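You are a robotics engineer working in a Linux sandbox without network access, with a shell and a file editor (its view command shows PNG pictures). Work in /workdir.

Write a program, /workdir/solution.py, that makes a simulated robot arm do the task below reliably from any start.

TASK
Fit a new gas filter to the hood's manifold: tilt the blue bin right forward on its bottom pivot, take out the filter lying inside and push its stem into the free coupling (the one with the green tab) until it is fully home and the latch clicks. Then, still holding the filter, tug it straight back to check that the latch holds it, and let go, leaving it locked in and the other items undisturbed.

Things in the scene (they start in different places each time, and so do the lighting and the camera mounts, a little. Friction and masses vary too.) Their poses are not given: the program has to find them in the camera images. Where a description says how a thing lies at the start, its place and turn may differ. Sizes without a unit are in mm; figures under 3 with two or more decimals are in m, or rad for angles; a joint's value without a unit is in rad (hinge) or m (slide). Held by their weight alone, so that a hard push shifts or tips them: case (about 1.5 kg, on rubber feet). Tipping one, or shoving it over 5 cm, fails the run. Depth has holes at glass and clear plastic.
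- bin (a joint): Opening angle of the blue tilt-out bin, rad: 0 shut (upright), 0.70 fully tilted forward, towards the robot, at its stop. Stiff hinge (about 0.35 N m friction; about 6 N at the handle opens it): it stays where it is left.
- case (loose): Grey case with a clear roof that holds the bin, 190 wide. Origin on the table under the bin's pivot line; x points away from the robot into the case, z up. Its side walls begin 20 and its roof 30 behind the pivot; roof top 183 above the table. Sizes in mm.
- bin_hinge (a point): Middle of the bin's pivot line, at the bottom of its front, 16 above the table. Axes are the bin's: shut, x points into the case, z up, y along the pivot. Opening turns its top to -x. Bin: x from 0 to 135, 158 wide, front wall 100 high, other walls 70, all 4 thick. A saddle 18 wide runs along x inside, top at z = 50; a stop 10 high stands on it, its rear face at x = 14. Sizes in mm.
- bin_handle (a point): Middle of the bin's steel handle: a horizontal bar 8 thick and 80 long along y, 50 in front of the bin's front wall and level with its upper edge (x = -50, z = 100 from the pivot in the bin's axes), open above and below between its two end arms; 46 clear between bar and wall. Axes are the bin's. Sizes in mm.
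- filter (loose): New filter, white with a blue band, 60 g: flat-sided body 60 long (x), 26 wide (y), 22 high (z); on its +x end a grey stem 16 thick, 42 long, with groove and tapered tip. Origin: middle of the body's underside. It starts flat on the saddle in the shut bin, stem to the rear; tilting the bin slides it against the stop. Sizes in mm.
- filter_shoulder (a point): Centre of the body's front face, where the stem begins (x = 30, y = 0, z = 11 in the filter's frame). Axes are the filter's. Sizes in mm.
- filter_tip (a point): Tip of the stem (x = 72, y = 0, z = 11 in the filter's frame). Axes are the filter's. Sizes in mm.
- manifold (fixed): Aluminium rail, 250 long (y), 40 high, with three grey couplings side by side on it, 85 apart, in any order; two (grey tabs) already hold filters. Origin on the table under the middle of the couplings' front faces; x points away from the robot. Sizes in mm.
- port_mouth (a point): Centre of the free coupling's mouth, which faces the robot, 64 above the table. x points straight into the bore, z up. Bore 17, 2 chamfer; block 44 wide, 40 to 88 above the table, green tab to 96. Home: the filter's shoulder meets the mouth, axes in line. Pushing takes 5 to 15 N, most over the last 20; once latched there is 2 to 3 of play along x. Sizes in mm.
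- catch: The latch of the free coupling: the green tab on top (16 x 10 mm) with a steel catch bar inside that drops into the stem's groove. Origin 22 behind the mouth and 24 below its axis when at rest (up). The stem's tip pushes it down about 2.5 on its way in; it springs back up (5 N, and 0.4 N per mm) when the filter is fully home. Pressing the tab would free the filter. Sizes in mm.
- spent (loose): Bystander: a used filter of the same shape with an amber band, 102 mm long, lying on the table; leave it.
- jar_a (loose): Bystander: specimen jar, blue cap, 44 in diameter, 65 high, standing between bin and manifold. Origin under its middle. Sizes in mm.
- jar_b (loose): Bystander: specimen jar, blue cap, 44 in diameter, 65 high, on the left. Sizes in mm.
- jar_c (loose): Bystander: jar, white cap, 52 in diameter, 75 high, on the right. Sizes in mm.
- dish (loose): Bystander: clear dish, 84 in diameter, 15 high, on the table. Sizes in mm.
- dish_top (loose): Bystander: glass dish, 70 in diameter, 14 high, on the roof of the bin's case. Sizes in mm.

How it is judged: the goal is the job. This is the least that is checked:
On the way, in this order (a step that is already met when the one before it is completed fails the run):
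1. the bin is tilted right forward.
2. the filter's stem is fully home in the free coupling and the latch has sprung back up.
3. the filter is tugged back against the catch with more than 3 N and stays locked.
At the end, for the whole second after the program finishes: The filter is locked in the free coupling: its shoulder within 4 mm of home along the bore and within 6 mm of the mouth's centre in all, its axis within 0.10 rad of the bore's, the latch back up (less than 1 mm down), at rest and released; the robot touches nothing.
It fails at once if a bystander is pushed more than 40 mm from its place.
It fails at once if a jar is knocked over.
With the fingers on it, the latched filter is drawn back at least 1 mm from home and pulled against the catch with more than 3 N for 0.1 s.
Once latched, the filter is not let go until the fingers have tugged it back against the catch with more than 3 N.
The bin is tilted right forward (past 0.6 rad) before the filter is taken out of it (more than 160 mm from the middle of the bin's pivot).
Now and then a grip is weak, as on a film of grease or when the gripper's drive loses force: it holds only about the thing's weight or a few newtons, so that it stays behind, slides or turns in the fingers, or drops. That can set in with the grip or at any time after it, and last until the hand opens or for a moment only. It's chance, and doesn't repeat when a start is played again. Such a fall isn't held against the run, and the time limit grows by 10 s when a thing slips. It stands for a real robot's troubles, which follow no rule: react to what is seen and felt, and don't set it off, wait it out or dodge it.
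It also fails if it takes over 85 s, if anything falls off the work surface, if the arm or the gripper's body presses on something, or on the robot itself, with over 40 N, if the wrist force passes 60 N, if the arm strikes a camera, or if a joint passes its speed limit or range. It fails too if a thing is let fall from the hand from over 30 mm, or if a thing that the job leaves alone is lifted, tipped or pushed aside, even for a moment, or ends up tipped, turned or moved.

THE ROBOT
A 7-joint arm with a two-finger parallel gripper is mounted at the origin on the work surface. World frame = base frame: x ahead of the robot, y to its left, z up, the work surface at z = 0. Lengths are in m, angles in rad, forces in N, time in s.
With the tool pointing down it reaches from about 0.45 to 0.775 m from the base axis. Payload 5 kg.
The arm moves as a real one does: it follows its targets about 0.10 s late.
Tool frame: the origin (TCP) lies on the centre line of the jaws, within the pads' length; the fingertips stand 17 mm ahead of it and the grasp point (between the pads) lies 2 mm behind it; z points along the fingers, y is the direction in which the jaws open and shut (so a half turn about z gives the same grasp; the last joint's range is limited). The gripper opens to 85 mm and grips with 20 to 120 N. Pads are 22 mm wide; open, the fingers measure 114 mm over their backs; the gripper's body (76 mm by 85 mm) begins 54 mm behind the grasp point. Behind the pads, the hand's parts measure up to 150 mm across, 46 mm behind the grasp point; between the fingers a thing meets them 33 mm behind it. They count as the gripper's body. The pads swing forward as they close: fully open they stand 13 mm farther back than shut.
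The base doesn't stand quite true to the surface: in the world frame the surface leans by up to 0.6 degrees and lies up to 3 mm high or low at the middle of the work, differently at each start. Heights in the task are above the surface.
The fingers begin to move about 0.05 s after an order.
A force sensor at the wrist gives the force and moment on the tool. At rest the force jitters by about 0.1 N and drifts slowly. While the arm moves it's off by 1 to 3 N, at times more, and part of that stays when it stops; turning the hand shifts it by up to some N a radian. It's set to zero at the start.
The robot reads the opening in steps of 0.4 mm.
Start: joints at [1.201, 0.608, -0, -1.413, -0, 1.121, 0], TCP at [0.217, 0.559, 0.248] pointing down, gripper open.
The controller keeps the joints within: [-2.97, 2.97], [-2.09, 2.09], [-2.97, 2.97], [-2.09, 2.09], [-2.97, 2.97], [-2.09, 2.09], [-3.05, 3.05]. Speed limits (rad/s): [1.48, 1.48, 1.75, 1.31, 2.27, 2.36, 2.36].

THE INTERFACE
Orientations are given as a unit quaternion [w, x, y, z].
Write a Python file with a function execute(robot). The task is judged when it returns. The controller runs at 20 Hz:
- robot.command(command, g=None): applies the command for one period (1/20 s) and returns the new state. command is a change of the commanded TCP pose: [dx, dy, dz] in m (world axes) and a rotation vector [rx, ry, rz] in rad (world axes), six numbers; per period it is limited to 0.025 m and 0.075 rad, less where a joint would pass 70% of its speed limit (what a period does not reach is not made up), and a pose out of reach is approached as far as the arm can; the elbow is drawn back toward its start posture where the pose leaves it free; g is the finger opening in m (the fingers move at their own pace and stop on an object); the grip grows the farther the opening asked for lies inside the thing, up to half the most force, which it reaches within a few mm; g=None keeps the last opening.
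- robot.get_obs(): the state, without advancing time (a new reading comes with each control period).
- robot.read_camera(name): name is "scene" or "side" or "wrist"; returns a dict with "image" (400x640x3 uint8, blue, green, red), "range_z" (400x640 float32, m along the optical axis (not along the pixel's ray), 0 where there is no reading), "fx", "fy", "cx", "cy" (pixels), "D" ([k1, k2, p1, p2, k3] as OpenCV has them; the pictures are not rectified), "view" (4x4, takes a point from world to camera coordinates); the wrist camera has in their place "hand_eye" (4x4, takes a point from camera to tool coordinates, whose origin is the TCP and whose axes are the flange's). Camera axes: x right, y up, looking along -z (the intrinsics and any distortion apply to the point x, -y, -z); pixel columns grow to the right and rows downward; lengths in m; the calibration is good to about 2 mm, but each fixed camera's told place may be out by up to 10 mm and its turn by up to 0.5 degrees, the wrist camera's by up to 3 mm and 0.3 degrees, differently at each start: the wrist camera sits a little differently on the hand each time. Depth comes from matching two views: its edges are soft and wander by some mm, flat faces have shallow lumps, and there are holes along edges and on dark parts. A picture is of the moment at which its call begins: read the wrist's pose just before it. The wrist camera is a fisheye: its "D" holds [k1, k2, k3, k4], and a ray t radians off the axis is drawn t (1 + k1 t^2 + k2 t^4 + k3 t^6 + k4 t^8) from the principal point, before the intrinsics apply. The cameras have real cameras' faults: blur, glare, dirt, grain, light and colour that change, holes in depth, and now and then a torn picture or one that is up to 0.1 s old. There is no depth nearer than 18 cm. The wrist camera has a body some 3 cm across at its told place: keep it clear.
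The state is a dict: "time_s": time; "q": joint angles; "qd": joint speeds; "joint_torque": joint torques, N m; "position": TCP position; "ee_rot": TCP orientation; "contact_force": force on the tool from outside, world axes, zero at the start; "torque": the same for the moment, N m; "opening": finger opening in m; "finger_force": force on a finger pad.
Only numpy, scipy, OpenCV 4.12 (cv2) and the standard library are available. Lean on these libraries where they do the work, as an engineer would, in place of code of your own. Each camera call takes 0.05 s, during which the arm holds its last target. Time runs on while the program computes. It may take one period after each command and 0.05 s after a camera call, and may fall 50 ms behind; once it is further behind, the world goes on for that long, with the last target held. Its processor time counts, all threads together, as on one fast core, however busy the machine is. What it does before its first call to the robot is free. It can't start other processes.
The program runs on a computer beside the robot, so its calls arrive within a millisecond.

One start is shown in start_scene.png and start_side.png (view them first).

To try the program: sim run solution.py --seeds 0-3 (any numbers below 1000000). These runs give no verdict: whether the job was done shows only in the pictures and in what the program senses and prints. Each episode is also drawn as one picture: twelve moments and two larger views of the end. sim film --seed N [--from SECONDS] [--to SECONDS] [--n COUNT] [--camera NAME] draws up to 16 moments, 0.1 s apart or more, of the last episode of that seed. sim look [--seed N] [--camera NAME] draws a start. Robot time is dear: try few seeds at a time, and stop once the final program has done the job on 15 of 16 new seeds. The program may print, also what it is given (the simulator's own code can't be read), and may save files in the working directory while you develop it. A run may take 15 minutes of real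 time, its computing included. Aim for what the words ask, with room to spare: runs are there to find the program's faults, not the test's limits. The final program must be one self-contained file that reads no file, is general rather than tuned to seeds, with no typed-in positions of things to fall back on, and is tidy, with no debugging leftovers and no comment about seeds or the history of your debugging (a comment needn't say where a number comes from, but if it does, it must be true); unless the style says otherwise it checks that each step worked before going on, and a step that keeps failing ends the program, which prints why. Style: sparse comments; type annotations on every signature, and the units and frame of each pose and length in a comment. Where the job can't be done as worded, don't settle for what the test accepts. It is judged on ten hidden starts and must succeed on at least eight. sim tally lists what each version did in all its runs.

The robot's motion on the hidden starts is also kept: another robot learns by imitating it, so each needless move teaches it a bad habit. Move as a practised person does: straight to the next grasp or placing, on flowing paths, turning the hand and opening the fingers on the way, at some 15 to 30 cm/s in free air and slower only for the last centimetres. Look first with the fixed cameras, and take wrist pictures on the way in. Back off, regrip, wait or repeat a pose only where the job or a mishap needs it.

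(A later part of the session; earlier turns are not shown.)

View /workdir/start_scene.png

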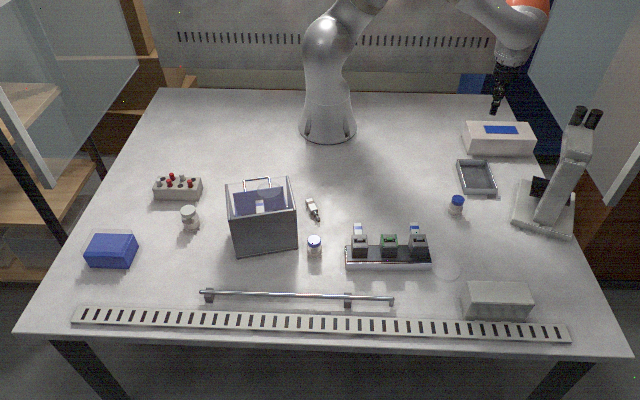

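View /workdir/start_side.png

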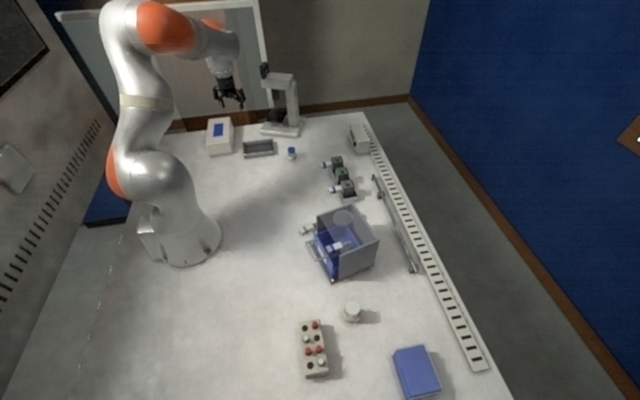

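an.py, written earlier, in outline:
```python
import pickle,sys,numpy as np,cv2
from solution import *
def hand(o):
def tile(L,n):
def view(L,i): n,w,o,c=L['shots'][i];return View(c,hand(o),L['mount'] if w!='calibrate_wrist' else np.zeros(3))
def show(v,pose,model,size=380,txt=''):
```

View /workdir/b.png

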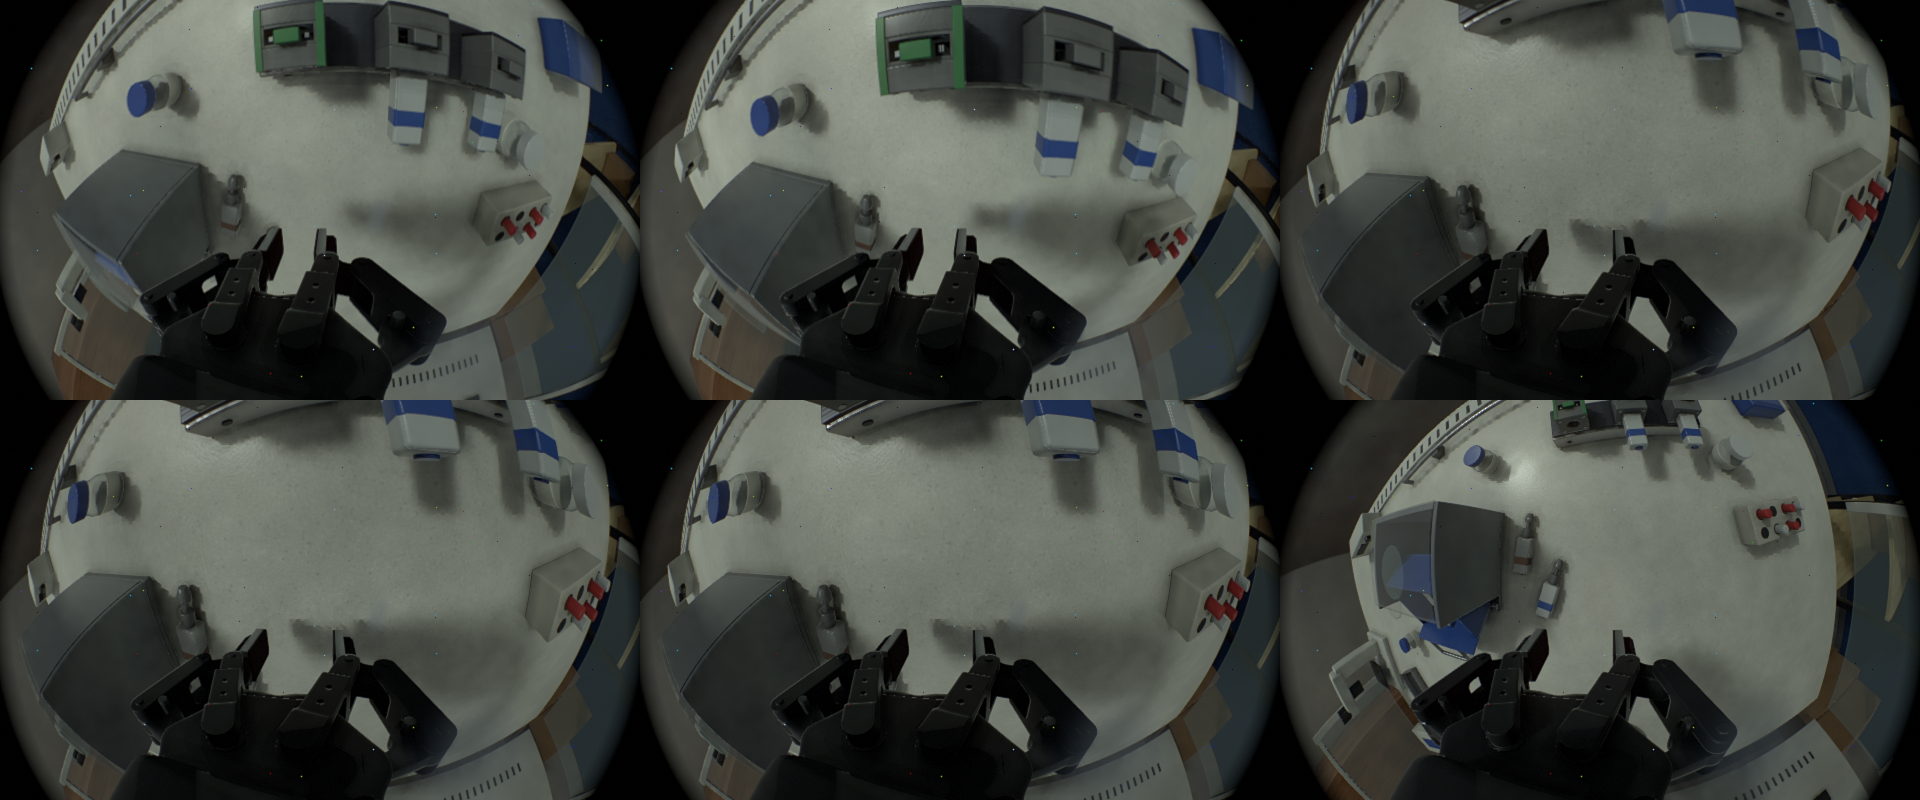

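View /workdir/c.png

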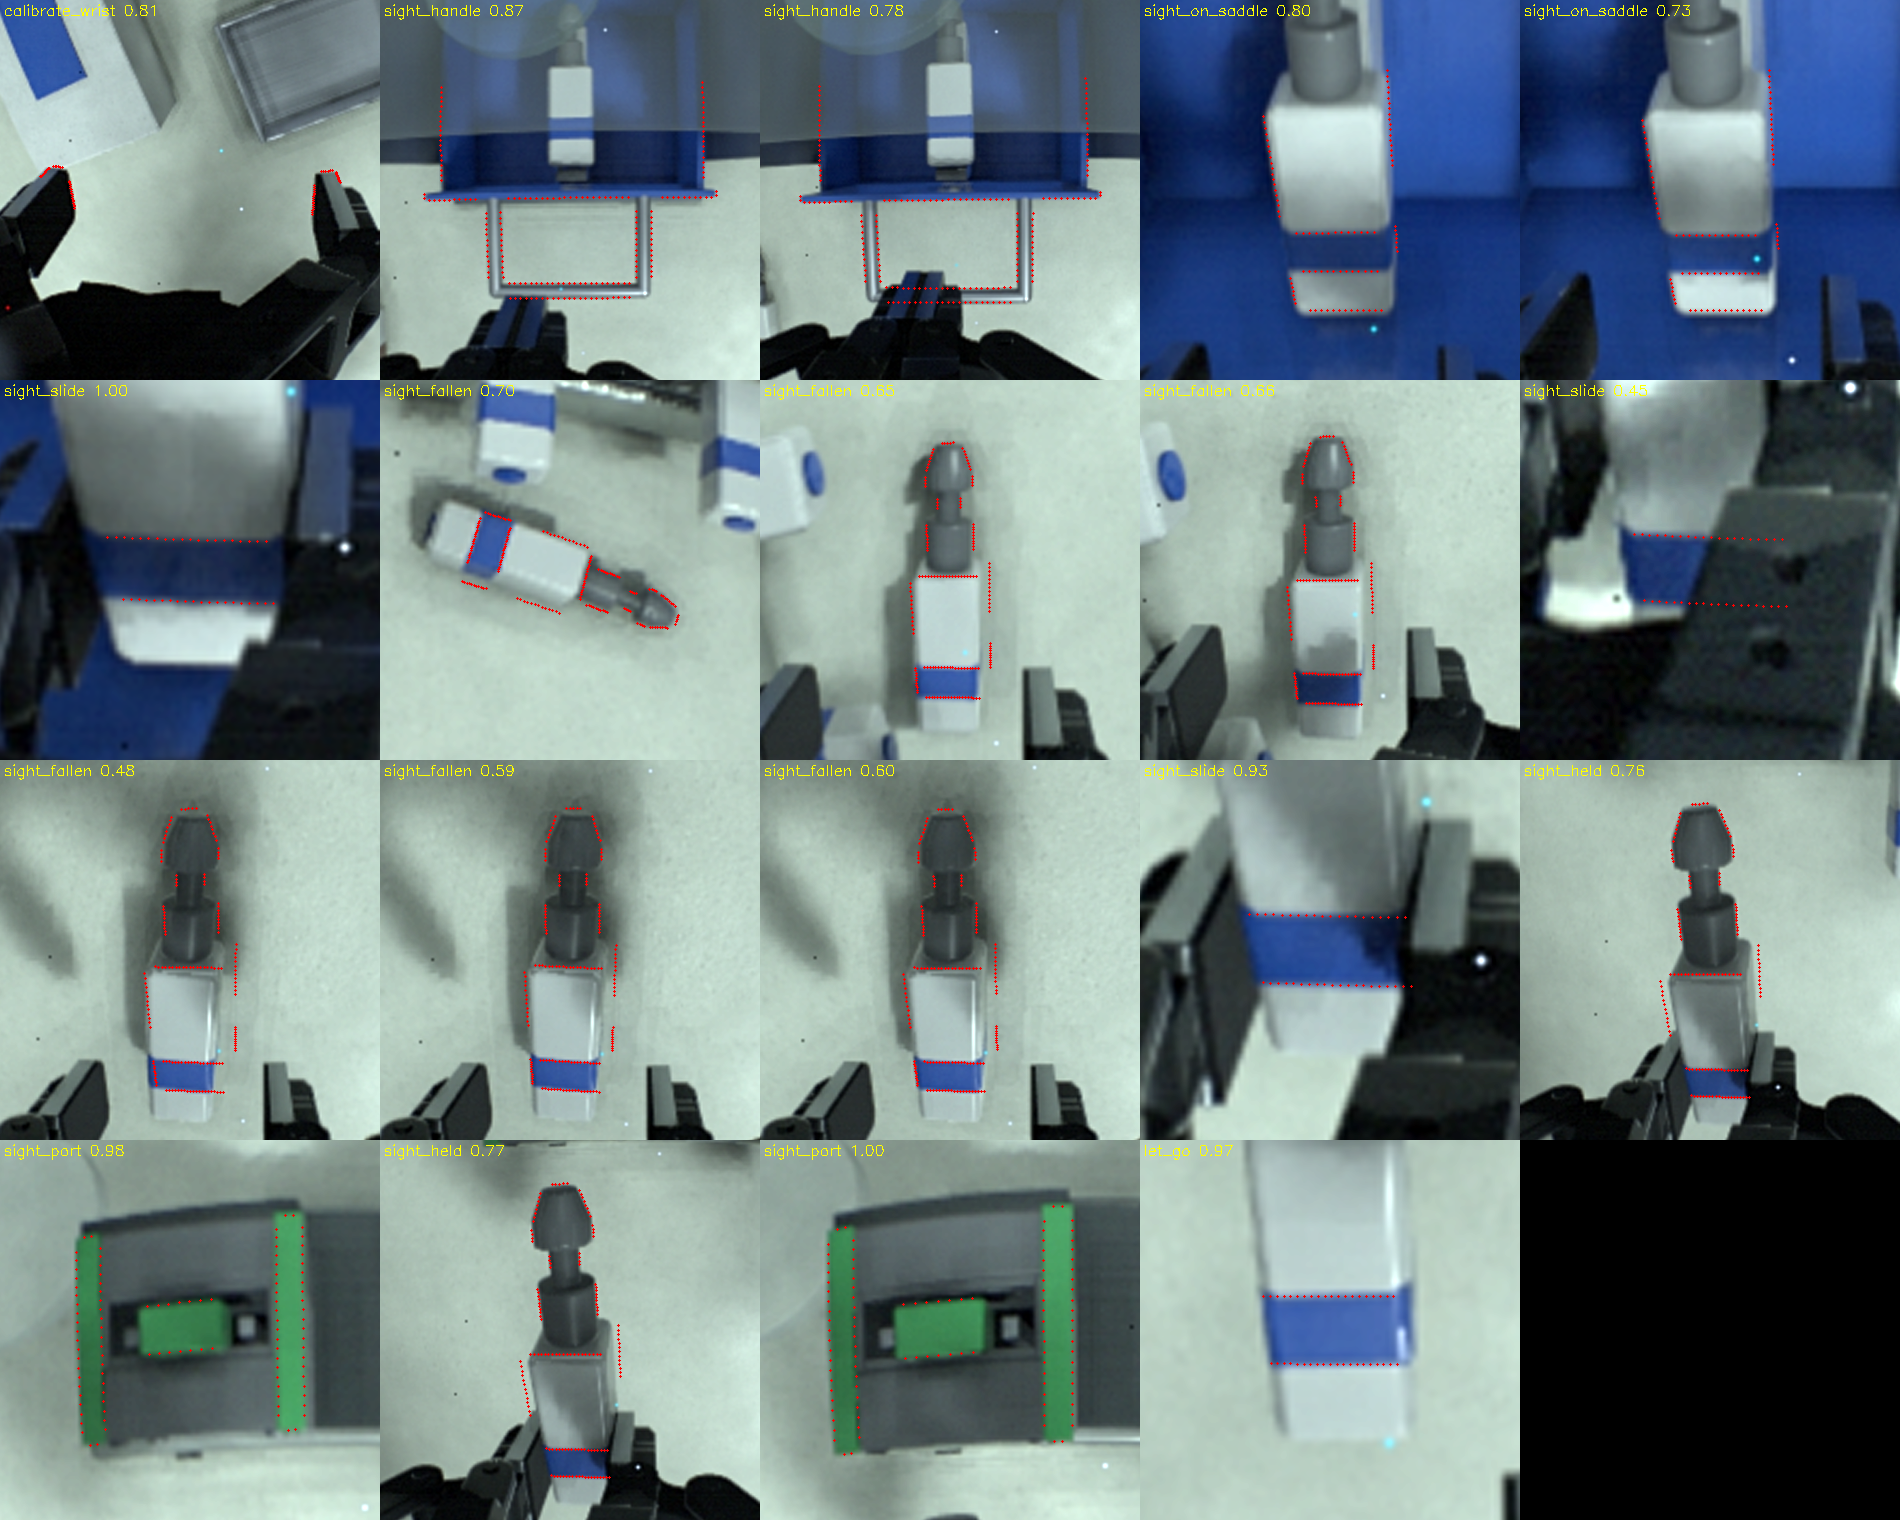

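```bash
cd /workdir; python3 - <<'E'
from an import *
L=pickle.load(open('data/r22388916_771.pkl','rb'))
for w,c,g,o in L['steps']:
    if 14<o['time_s']<19.3 and (norm(o['contact_force'])>2.5 or round(o['time_s']*20)%6==0): print(w,'%.2f'%o['time_s'],coords(hand(o))*1000,o['contact_force'],o['opening'])
print(coords(L['job']['hinge'])*1000)
E
sed -n '/^class Job/,$p' solution.py
```

```text
set_down 14.07 [ 482.6 -176.5   66.8 -350.7  330.1   -0. ] [-0.1 -0.1 -2. ] 0.025944
set_down 14.12 [ 482.5 -176.5   61.1 -350.7  330.2   -0. ] [-0.  -0.3 -0.8] 0.025944
set_down 14.38 [ 482.5 -176.5   42.4 -350.7  330.    -0. ] [-0.1 -0.1  0. ] 0.025944
set_down 14.43 [ 482.5 -176.5   39.  -350.7  330.    -0. ] [-0.2 -0.2 -0.2] 0.025944
set_down 14.68 [ 482.5 -176.5   23.  -350.7  330.2   -0. ] [-0.5 -0.2 -1. ] 0.025944
find_filter 14.72 [ 482.4 -176.5   21.5 -350.7  330.4   -0. ] [-0.  -0.6 16.7] 0.025944
find_filter 14.78 [ 482.5 -176.2   21.1 -350.5  330.6    0.4] [ 1.6  7.1 12.7] 0.031959999999999995
find_filter 14.97 [ 483.9 -177.    26.8 -350.7  313.6    0. ] [ 0.7  0.  -1.5] 0.048128
find_filter 15.03 [ 485.2 -177.5   32.  -350.7  300.2   -0. ] [ 0.4 -0.6 -0.1] 0.048128
find_filter 15.88 [ 492.5 -180.2   63.1 -350.7  250.6    0. ] [ 0.4  0.6 -0.6] 0.048128
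find_filter 15.93 [ 494.  -180.7   69.5 -350.7  250.4    0. ] [-0.5  0.3 -0.8] 0.048128
find_filter 16.18 [ 499.  -182.6  116.8 -350.7  250.4    0. ] [ 0.8  0.3 -1.5] 0.048128
find_filter 16.23 [ 499.2 -182.6  129.7 -350.7  250.3    0. ] [ 0.8  0.6 -0.8] 0.048128
find_filter 16.48 [ 497.6 -182.   192.9 -350.7  244.7    0. ] [ 1.2 -1.4  1.3] 0.048128
find_filter 16.52 [ 495.3 -181.2  202.2 -350.7  238.4   -0. ] [ 1.6 -0.5  1.3] 0.048128
find_filter 16.77 [ 473.3 -173.2  226.  -350.7  181.4   -0. ] [ 0.6 -1.3  0.7] 0.048128
find_filter 16.82 [ 467.1 -170.9  228.  -350.7  165.1   -0. ] [-0.  -0.1  0.7] 0.048128
find_filter 17.07 [ 434.3 -158.9  230.1 -350.7   79.6   -0. ] [-0.2  0.4  0.3] 0.048128
find_filter 17.12 [ 427.8 -156.5  230.1 -350.8   62.9   -0. ] [ 0.2 -0.2  0.5] 0.048128
find_filter 17.38 [ 406.6 -148.8  230.1 -350.8    7.7   -0. ] [-1.2  0.4 -0.4] 0.048128
find_filter 17.43 [ 405.  -148.2  230.1 -350.7    3.5    0. ] [-1.1  0.1 -0.3] 0.048128
find_filter 17.98 [ 404.5 -146.7  230.  -357.6    7.5    0.1] [-0.3 -0.7  0.2] 0.048128
find_filter 18.28 [ 416.5 -129.4  230.  -464.9  126.     0.9] [-0.8  0.1  0.1] 0.048128
find_filter 18.58 [ 435.2 -101.4  225.  -635.5  314.7    0.8] [0.3 0.3 0.7] 0.048128
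find_filter 18.88 [ 440.1  -86.3  193.4 -709.9  397.3    0.3] [ 0.3 -0.6  1. ] 0.048128
find_filter 19.18 [ 432.   -78.8  119.1 -712.2  399.9    0.1] [ 0.6  0.1 -0.2] 0.048128
[ 477.5  120.3   17.1 -473.5    0.    -0. ]
class Job:
    def __init__(self, robot: Any) -> None:
        self.arm = Arm(robot)
        self.scenery, self.hinge, self.port = self.find_things()
        self.calibrate_wrist()
        self.tilt = entry_tilt(self.scenery, self.port)
        self.lying = self.saddle  # where the filter lay last
        self.in_bin = True  # whether that is in the bin, or else on the table
        self.size = FLAT
        self.grasp = BIN_GRASP
        self.held = inv(self.grasp)  # the filter's pose in the hand frame

    @property
    def saddle(self) -> Pose:
        """Where the filter belongs in the open bin."""
        return self.hinge @ frame(pitch=-BIN_OPEN) @ frame(*FILTER_IN_BIN)

    @property
    def table(self) -> float:
        """World z of the table between case and manifold, m."""
        return (self.hinge[2, 3] - HINGE_HEIGHT + self.port[2, 3] - PORT_HEIGHT) / 2

    def run(self) -> None:
        self.open_bin()
        self.reach_filter()
        for _ in range(4):
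            try:
                self.pick()
                self.carry()
                self.seat()
                self.let_go()
                return
            except Slip as slip:
                print(f"Picking the filter up again: {slip}.")
                self.find_filter()
        raise Failure("the filter keeps slipping")

    # ------------------------------------------------------------ looking

    def find_things(self) -> tuple[Array, Pose, Pose]:
        for _ in range(3):
            clouds = [table_cloud(self.arm.robot.read_camera(name)) for name in ("scene", "side")]
            points, colours = (np.vstack(part) for part in zip(*clouds))
            if found := survey(points, colours):
                return points, *found
        raise Failure("the fixed cameras do not show the case and the manifold")

    def calibrate_wrist(self) -> None:
        """Find how the camera sits on the hand from where it sees the open pads."""
        fits = []
        for _ in range(4):
            view = self.arm.look()
            fits.append(view.fit(PAD_OUTLINE, view.hand, [0.007, 0.007, 0.003, EXACT, EXACT, EXACT]))
            if fits[-1][1] > 0.75:
                break
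        pads = best(fits, 0.5)
        if pads is None:
            raise Failure("the wrist camera does not show the open pads")
        self.arm.mount_error = -apply(inv(view.hand), pads[:3, 3])

    def home_in(self, guess: Pose, route: Callable[[Pose], list[Leg]], sight: Callable[[View, Pose], Pose | None],
                marks: tuple[float, ...], ready: Callable[[], bool] = lambda: True) -> Pose | None:
        """Go on along route(pose), looking at the marks (m from its end) until two sightings agree.

        A single one is not trusted, as a picture taken under way may be stale or torn.
        """
        sightings: list[Pose] = []
        for mark in marks + (0.0,) * 6:
            self.arm.move(route(guess), leave=mark)
            pose = sight(self.arm.look(), guess)
            if pose is None:
                continue
            if ready() and any(apart(pose, other) < 0.002 for other in sightings):
                return pose
            guess = pose
            sightings.append(pose)
        return None

    def sight_handle(self, view: View, guess: Pose) -> Pose | None:
        return best((view.fit(HANDLE_OUTLINE, guess @ frame(z=z), [0.026, 0.026, 0.004, 0.05, EXACT, EXACT])
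                     for z in (0, -0.007, 0.007)), 0.5, 0.7)

    def sight_port(self, view: View, guess: Pose) -> Pose | None:
        return best((view.fit(PORT_OUTLINE, guess @ frame(z=z), [0.026, 0.026, 0.004, 0.05, EXACT, EXACT])
                     for z in (0, 0.005, -0.005, 0.01, -0.01)), 0.65, 0.8)

    def sight_bin_angle(self, view: View) -> float | None:
        pose = best((view.fit(HANDLE_OUTLINE, self.hinge @ frame(pitch=-angle), [EXACT] * 4 + [0.03, EXACT])
                     for angle in np.linspace(0, BIN_OPEN, 29)), 0.4)
        return None if pose is None else -coords(inv(self.hinge) @ pose)[4]

    def sight_on_saddle(self, view: View, _: Pose) -> Pose | None:
        model = filter_on_blue(view.eye(self.saddle), FLAT)
        return best((view.fit(model, self.saddle @ frame(yaw=yaw), [0.02, 0.012, 0.0003, 0.15, EXACT, EXACT])
                     for yaw in (0, -0.12, 0.12)), 0.5)

    def sight_fallen(self, view: View, guess: Pose) -> tuple[Pose, float]:
        if self.in_bin:
            return view.fit(filter_on_blue(view.eye(guess), self.size), guess, [0.018, 0.012, 0.002, 0.15, 0.03, 0.005])
        model = np.vstack([filter_anywhere(view.eye(guess), self.size),
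                           outline(flank_lines(view.eye(guess), self.size, -15, -4, -1, BLUE), 1.0)])
        return view.fit(model, guess, [0.01, 0.01, 0.0005, 0.15, 0.001, 0.001])

    def sight_held(self, view: View) -> Pose | None:
        """The filter's pose in the hand frame; between the pads it can only slide and pitch.

        The pose known so far stands unless the picture clearly speaks for another.
        """
        def fit(held: Pose, slide: float) -> tuple[Pose, float]:
            guess = view.hand @ held
            pose, match = view.fit(filter_anywhere(view.eye(guess), self.size), guess,
                                   [slide, 0.0002, 0.001, EXACT, 0.02, EXACT])
            return inv(view.hand) @ pose, match

        def tip_moved(held: Pose) -> bool:
            return norm(apply(held, TIP_X * X) - apply(self.held, TIP_X * X)) > 0.003

        held, match = fit(self.held, 0.002)
        if match < 0.62 or tip_moved(held):
            pivot = frame(z=-0.005)
            other = best((fit(pivot @ frame(pitch=turn) @ inv(pivot) @ self.held @ frame(z=sag), 0.025)
                          for turn in np.arange(-0.21, 1.7, 0.07) for sag in (0, -0.005)), max(0.55, match + 0.1))
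            if other is not None:
                return fit(other, 0.002)[0]
            if match < 0.55:
                return None
        return held if tip_moved(held) else self.held

    def sight_slide(self) -> float | None:
        """How far the band has moved along the filter's axis in the hand, m."""
        for _ in range(3):
            view = self.arm.look()
            guess = view.hand @ self.held
            pose = best([view.fit(outline(band_lines(self.size), 1.0), guess, [0.03] + [EXACT] * 5)], 0.35)
            if pose is not None:
                return coords(inv(guess) @ pose)[0]
        return None

    # ------------------------------------------------------------ the bin

    def hook(self, angle: float, gap: float = 0.0, lift: float = 0.0) -> Pose:
        """Hand with its shut fingers gap (m) behind the bar and lift (m) above the hooking depth.

        The fingers sink a little faster than the bar, so that friction helps to turn the bin.
        """
        x, _, z = apply(frame(pitch=-angle), BAR)
        return self.hinge @ frame(x + 0.015 + gap, 0, z + 0.006 - 0.004 * angle / BIN_OPEN + lift, pitch=-0.15)

    def reach_handle(self) -> None:
        def route(hinge: Pose) -> list[Leg]:
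            self.hinge = hinge
            return [(self.hook(0, 0.008, 0.04), BRISK)]

        start, above = coords(self.arm.target), coords(self.hook(0, -0.01, 0.125))
        middle = (start + above) / 2
        middle[:2] *= 1.05 * norm(above[:2]) / norm(middle[:2])
        self.arm.move([(frame(*middle), FAST), (frame(*above), FAST)] + route(self.hinge), JAWS_SHUT, 0.06)
        hinge = self.home_in(self.hinge, route, self.sight_handle, (0.06, 0.025, 0.008))
        if hinge is None:
            raise Failure("the wrist camera does not find the handle")
        self.hinge = hinge

    def pull_handle(self, angle: float) -> bool:
        """Dip behind the bar at the bin's angle (rad) and draw it round; True if the bin's stop is felt."""
        arm = self.arm
        rest, pulls, at_stop = arm.force, [0.0], False
        if not arm.feel([(self.hook(angle, 0.008, 0.02), BRISK), (self.hook(angle, 0.008), SLOW),
                         (self.hook(angle), SLOW)], 12.0, leave=0.002):
            return False
        while not at_stop and pulls[-1] < 16.0 and angle < BIN_OPEN + 0.08:
            angle += DT * min(0.3 + 0.1 * len(pulls), np.interp(angle, [0.54, 0.70], [0.9, 0.09]))
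            arm.step(self.hook(angle))
            pulls.append(norm(arm.force - rest))
            at_stop = angle > BIN_OPEN - 0.02 and pulls[-1] > np.median(pulls[-7:]) + 1.8
        arm.step(arm.hand @ frame(0.003, 0, 0.001))  # at once, before the load tips the case
        arm.speed = 0.03
        return at_stop

    def over_filter(self, lying: Pose) -> list[Leg]:
        return [(reachable(lying @ self.grasp) @ frame(z=0.028), BRISK)]

    def open_bin(self) -> None:
        arm, angle = self.arm, 0.0
        self.reach_handle()
        for _ in range(3):
            if self.pull_handle(angle):
                return
            arm.move([(arm.target @ frame(z=0.06), BRISK), (self.hook(BIN_OPEN, 0.01, 0.12), BRISK)])
            arm.hold(0.2)
            angle = self.sight_bin_angle(arm.look())
            if angle is None:
                break
            if angle > BIN_OPEN - 0.03:
                return
            arm.move([(self.hook(angle, 0.008, 0.06), BRISK), (self.hook(angle, 0.008, 0.02), BRISK)], leave=0.02)
        raise Failure("the bin does not tilt right forward")

    def reach_filter(self) -> None:
        """Up out of the handle and over the front wall, opening the fingers on the way."""
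        onward = [(self.over_filter(self.saddle)[0][0] @ frame(z=0.027), BRISK)] + self.over_filter(self.saddle)
        above = at_height(self.arm.target @ frame(-0.007), max(self.arm.target[2, 3], self.hinge[2, 3] + 0.12))
        self.arm.move([(above, BRISK)] + onward, leave=0.09)
        self.arm.move(onward, JAWS_CLEAR, 0.03)
        lying = self.home_in(self.saddle, self.over_filter, self.sight_on_saddle, (0.03, 0.008))
        if lying is None:
            self.find_filter()
        else:
            self.lying = lying

    # ------------------------------------------------------------ the filter

    def empty(self) -> bool:
        return self.arm.state["opening"] < 0.016

    def carrying(self, filter_pose: Pose) -> Pose:
        return filter_pose @ inv(self.held)

    def close_on(self, lying: Pose) -> None:
        """Grip, giving way to the pads, which swing forward as they tighten."""
        arm, place = self.arm, self.arm.target
        for _ in range(20):
            arm.step(place @ frame(z=0.0008 * (arm.state["opening"] < 0.036)), JAWS_SHUT)
            if arm.state["finger_force"] > 30 or self.empty():
                break
        self.held = inv(arm.target) @ lying

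    def pick(self) -> None:
        arm = self.arm
        if not arm.feel([(self.lying @ self.grasp, SLOW)], 10.0):
            raise Slip("the hand met something on its way down")
        self.close_on(self.lying)
        if not 0.018 < arm.state["opening"] < 0.029:
            raise Slip("the fingers did not close on its sides")
        lifted = arm.target @ self.held @ frame(0.0005, 0, 0.034) if self.in_bin else frame(z=0.034) @ self.lying
        if not arm.move([(self.carrying(lifted), BRISK)], leave=0.012, stop=self.empty):
            raise Slip("it stayed behind")
        slide = self.sight_slide()
        if slide is None or abs(slide) > 0.003:
            if not self.empty():
                arm.feel([(self.carrying(self.lying), SLOW)], 5.0)
            raise Slip("it moved in the fingers as it was lifted")

    def entering(self, head: Array) -> Pose:
        """The filter's pose in the port frame with the stem's head at head (m, port frame).

        The short head can swivel in the bore; the tilt is gone by the time the shank enters.
        """
        yaw, pitch = self.tilt * np.interp(head[0] + TIP_X - HEAD_X, [0.021, 0.025, 0.028, 0.033], [1, 0.5, 0.15, 0])
        return frame(*head, yaw, pitch) @ frame(-HEAD_X)

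    def before_port(self, port: Pose) -> list[Leg]:
        return [(self.carrying(port @ self.entering((HEAD_X - TIP_X - STANDOFF) * X)), BRISK)]

    def carry(self) -> None:
        """Out from under the roof, round the case's corner and down in front of the coupling."""
        if self.in_bin:
            across = apply(inv(self.hinge), self.port[:3, 3])[1]
            way = [(self.lying @ frame(-0.004, 0, 0.058), BRISK),
                   (self.hinge @ frame(-0.075, 0.03 * np.sign(across), 0.155, pitch=-0.45), FAST),
                   (self.hinge @ frame(-0.075, np.clip(across, -0.17, 0.17), 0.155, pitch=-0.2), FAST)]
        else:
            way = [(at_height(self.lying, CLEAR_HEIGHT if abs(twist(self.lying)) > 0.5 else 0.15), FAST)]
            if not self.fit_to_insert():
                self.arm.move([(self.carrying(way[0][0]), FAST)], leave=0.02, stop=self.empty)
                self.set_down("it could only be reached with a grip that will not do for the push")
        way.append((self.port @ frame(-TIP_X - 0.025, 0, 0.09), FAST))
        legs = [(self.carrying(pose), speed) for pose, speed in way] + self.before_port(self.port)
        if not self.arm.move(legs, leave=0.06, stop=self.empty):
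            raise Slip("it dropped")
        self.line_up((0.04, 0.012))

    def fit_to_insert(self) -> bool:
        """Whether the filter sits in the fingers so that the hand can push it home."""
        x, _, z, _, lean, _ = coords(inv(self.held))
        hand = self.before_port(self.port)[0][0]
        return (-0.026 < x < -0.002 and -0.004 < z < 0.016 and -0.25 < lean < 0.7
                and np.allclose(reachable(hand), hand, atol=0.01))

    def line_up(self, marks: tuple[float, ...]) -> None:
        """Bring the tip before the mouth, measuring both the coupling and the filter in the hand."""
        steady = False

        def sight(view: View, guess: Pose) -> Pose | None:
            nonlocal steady
            if self.empty():
                raise Slip("it dropped")
            held = self.sight_held(view)
            steady = held is self.held
            if held is not None:
                self.held = held
            if not self.fit_to_insert():
                self.set_down("it slid or turned too far")
            return self.sight_port(view, guess)

        def route(port: Pose) -> list[Leg]:
            return self.before_port(port @ frame(z=0.02))

        port = self.home_in(self.port, route, sight, marks, lambda: steady)
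        if port is None:
            self.set_down("it could not be lined up with the coupling")
        self.port = port
        self.arm.move(self.before_port(port))

    # ------------------------------------------------------------ the coupling

    def gap(self) -> float:
        """Distance of the shoulder from home, m."""
        return -apply(inv(self.port) @ self.arm.hand @ self.held, SHOULDER_X * X)[0]

    def slide(self, speed: float, rest: Array) -> float:
        """One step along the bore (m/s), yielding sideways; the force along it less rest, N."""
        force = (self.arm.force - rest) @ self.port[:3, :3]
        head = apply(inv(self.port) @ self.arm.target @ self.held, HEAD_X * X)
        head += np.r_[speed * DT, 4e-5 * (force[1:] - np.clip(force[1:], -1, 1))]
        self.arm.step(self.carrying(self.port @ self.entering(head)))
        return (self.arm.force - rest) @ self.port[:3, 0]

    def push(self, rest: Array) -> bool:
        """Push until the shoulder bears on the mouth; False if it jams or no stop is felt."""
        drag = load = 0.0
        for _ in range(160):
            gap = self.gap()
            speed = np.interp(gap, [0.003, 0.010, 0.032, 0.044, 0.052], [0.009, 0.035, 0.035, 0.025, 0.035])
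            if self.tilt.any() and gap < 0.028:
                speed = min(speed, 0.012)
            load = -self.slide(min(speed, 0.004 + 0.002 * max(0.0, 22 - load)), rest)
            if gap > 0.003:
                drag = max(0.8 * drag, load)
            elif load > np.clip(drag + 5, 9, 22):
                return True
            if load > (14 if gap > 0.032 else 26) or gap < -0.004 or self.empty():
                break
        return False

    def tug(self, rest: Array) -> bool:
        """Draw back through the play and pull on the catch; False if the hand just comes away."""
        start, pulls = self.gap(), []
        while self.gap() - start < 0.0065 and len(pulls) < 60:
            pull = pulls[-1] if pulls else 0.0
            pulls.append(self.slide(-np.clip(0.0015 * (TUG + 1 - pull), -0.002, 0.014), rest))
            if len(pulls) >= 6 and min(pulls[-6:]) > TUG - 2 and self.gap() - start > 0.001:
                return True
        return False

    def regrip(self) -> None:
        """Take a fresh grip on the filter while the bore holds it."""
        lying = self.arm.hand @ self.held
        x, _, z = (inv(lying) @ self.arm.target)[:3, 3]
        self.arm.open_jaws(0.033)
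        if abs(x - self.grasp[0, 3]) > 0.004 or abs(z - self.grasp[2, 3]) > 0.003:
            self.arm.move([(lying @ self.grasp, SLOW)])
        self.close_on(lying)

    def slid(self, rest: Array) -> bool:
        """See where the filter now sits in the fingers, and whether that has changed."""
        slide = None if self.empty() else self.sight_slide()
        if slide is None:
            self.withdraw(rest)
            self.set_down("it was lost from sight at the coupling")
        self.held = self.held @ frame(slide)
        return abs(slide) > 0.002

    def withdraw(self, rest: Array) -> None:
        while self.gap() < TIP_X - SHOULDER_X + STANDOFF - 0.004:
            if self.slide(-0.015 if self.tilt.any() else -0.04, rest) > 20.0:
                raise Failure("the filter is stuck in the coupling")

    def seat(self) -> None:
        """Push the filter home and prove the latch, mending the grip if it gives."""
        self.arm.hold(DT)
        rest = self.arm.force
        for attempt in range(5):
            home = self.push(rest)
            weak = not home and self.slid(rest)
            if home or self.gap() < 0.002:
                if self.tug(rest):
                    return
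                if self.slid(rest) and not home:
                    self.regrip()
            elif weak and self.gap() < 0.012:
                self.regrip()
            else:
                self.withdraw(rest)
                if weak and self.slid(rest) and self.gap() < 0.03 and not self.empty():
                    self.regrip()
                elif weak:
                    self.set_down("the grip is too weak to push it in")
                elif attempt:
                    self.set_down("it will not go in as it is held")
                else:
                    self.line_up(())
        raise Failure("the filter does not latch")

    def let_go(self) -> None:
        arm = self.arm
        arm.move([(frame(*0.0035 * self.port[:3, 0]) @ arm.target, 0.025)])
        locked = self.port @ frame(z=-0.0005, pitch=-0.04) @ frame(-SHOULDER_X - 0.001)  # sags in the bore
        arm.open_jaws(JAWS_CLEAR)
        arm.move([(frame(z=0.06) @ arm.target, BRISK)])
        for _ in range(3):
            view = arm.look()
            pose = best([view.fit(outline(band_lines(self.size), 1.0), locked, [0.02] + [EXACT] * 5)], 0.5)
            if pose is not None and apart(pose, locked) < 0.004:
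                print("The filter is locked in and held the tug.")
                return
        raise Failure("the filter is not seen at home in the coupling")

    # ------------------------------------------------------------ mishaps

    def table_grasp(self, x: float, lean: float, yaw: float = 0.0) -> Pose:
        """Hand in the filter frame, at x (m) along it, with the closing pads just clear of the table."""
        return frame(x, yaw=yaw, pitch=lean) @ frame(z=0.0195 + 0.011 * abs(lean) - self.size[1] / 1000)

    def set_down(self, why: str) -> NoReturn:
        """Lay the filter on bare table, tip first if it hangs, to be gripped afresh."""
        arm = self.arm
        if not self.empty():
            x, y = clear_spot(self.scenery, self.hinge, self.port @ frame(-0.12))
            flat = frame(x, y, self.table + 0.013, np.arctan2(y, x))
            lean = coords(inv(self.held))[4]
            upright = reachable(frame(x, y, self.table, np.arctan2(y, x), np.clip(lean, 0.0, LEAN)) @ frame(GRIP_X))
            droop = np.clip(coords(upright)[4] - lean, 0.0, 1.4)
            way = []
            for pitch in np.linspace(droop, 0, 5):
                hand = upright.copy()
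                hand[:3, 3] = self.carrying(flat @ frame(TIP_X, pitch=pitch) @ frame(-TIP_X))[:3, 3]
                way.append((at_height(hand, max(hand[2, 3], self.table + 0.02)), SLOW))
            over = at_height(way[0][0], way[0][0][2, 3] + 0.03)
            height = max(arm.target[2, 3], over[2, 3] + 0.07)
            if arm.move([(at_height(arm.target, height), BRISK), (at_height(over, height), FAST), (over, BRISK)],
                        leave=0.01, stop=self.empty):
                arm.feel(way, 12.0)
            self.lying, self.in_bin, self.grasp = flat, False, self.table_grasp(GRIP_X, 0.25)
        raise Slip(why)

    def find_filter(self) -> None:
        """Let go, find the filter on the saddle or the table, and bring the open hand over it."""
        arm = self.arm
        arm.open_jaws(JAWS_CLEAR)
        near = apart(arm.hand, self.lying) < 0.07
        if near:
            arm.move(self.over_filter(self.lying))
            if self.close_in():
                return
        clear = [(arm.target @ frame(z=0.04), BRISK)] if near else []
        places = [arm.target, self.hinge, (self.hinge + self.port) / 2, self.port]
        for place in places:
            lookout = frame(yaw=bearing(place)) @ frame(0.43, 0, CLEAR_HEIGHT)
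            arm.move(clear + [(at_height(clear[0][0] if clear else arm.target, CLEAR_HEIGHT), FAST), (lookout, FAST)])
            arm.hold(0.15)
            clear = []
            if self.spot_filter(arm.look()):
                over = self.over_filter(self.lying)[0][0]
                arm.move([(at_height(over @ frame(z=0.1), CLEAR_HEIGHT), FAST), (over @ frame(z=0.05), FAST),
                          (over, BRISK)], leave=0.05)
                if self.close_in():
                    return
        raise Failure("the filter is neither on the saddle nor in sight on the table")

    def close_in(self) -> bool:
        lying = self.home_in(self.lying, self.over_filter,
                             lambda view, guess: best([self.sight_fallen(view, guess)], 0.55), (0.05, 0.015))
        if lying is not None:
            self.lying = lying
        return lying is not None

    def spot_filter(self, view: View) -> bool:
        """Look for the filter in a picture from above, and choose a grasp with room for the hand."""
        cloud = view.cloud()
        self.in_bin, found = False, []
        for guess, self.size in filters_on_table(view, cloud, self.table):
            found += [(*self.sight_fallen(view, guess @ frame(yaw=yaw)), self.size) for yaw in (-0.08, 0, 0.08)]
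        pose, match, self.size = max(found, key=lambda fit: fit[1], default=(None, 0.0, FLAT))
        if match >= 0.55:
            points = cloud[cloud[..., 2] > self.table + 0.012]
            turn = np.clip(twist(pose), -2.9, 2.9) - twist(pose)
            grasps = [self.table_grasp(x, lean, turn) for x in (GRIP_X, -0.02, 0.004, 0.018)
                      for lean in (0.25, 0.4, 0.05, -0.2)]
            points = points[norm(points[:, :2] - pose[:2, 3], axis=1) < 0.16]
            hits = [sum(within(apply(inv(reachable(pose @ grasp)), points), *box).sum() for box in HAND_BOXES) // 20
                    for grasp in grasps]
            if min(hits) > 2:
                raise Failure("the fallen filter lies where the hand has no room")
            self.lying, self.grasp = pose, grasps[int(np.argmin(hits))]
            return True
        self.in_bin, self.size, self.grasp = True, FLAT, BIN_GRASP
        pose = best((self.sight_fallen(view, self.saddle @ frame(z=0.03 * abs(pitch), yaw=yaw, pitch=pitch))
                     for yaw in (0, -0.15, 0.15, -0.3, 0.3) for pitch in (0, 0.17, 0.35)), 0.6)
        if pose is not None:
            self.lying = pose
        return pose is not None


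def execute(robot: Any) -> None:
    try:
        Job(robot).run()
    except Failure as failure:
        print(f"Stopped: {failure}.")
```

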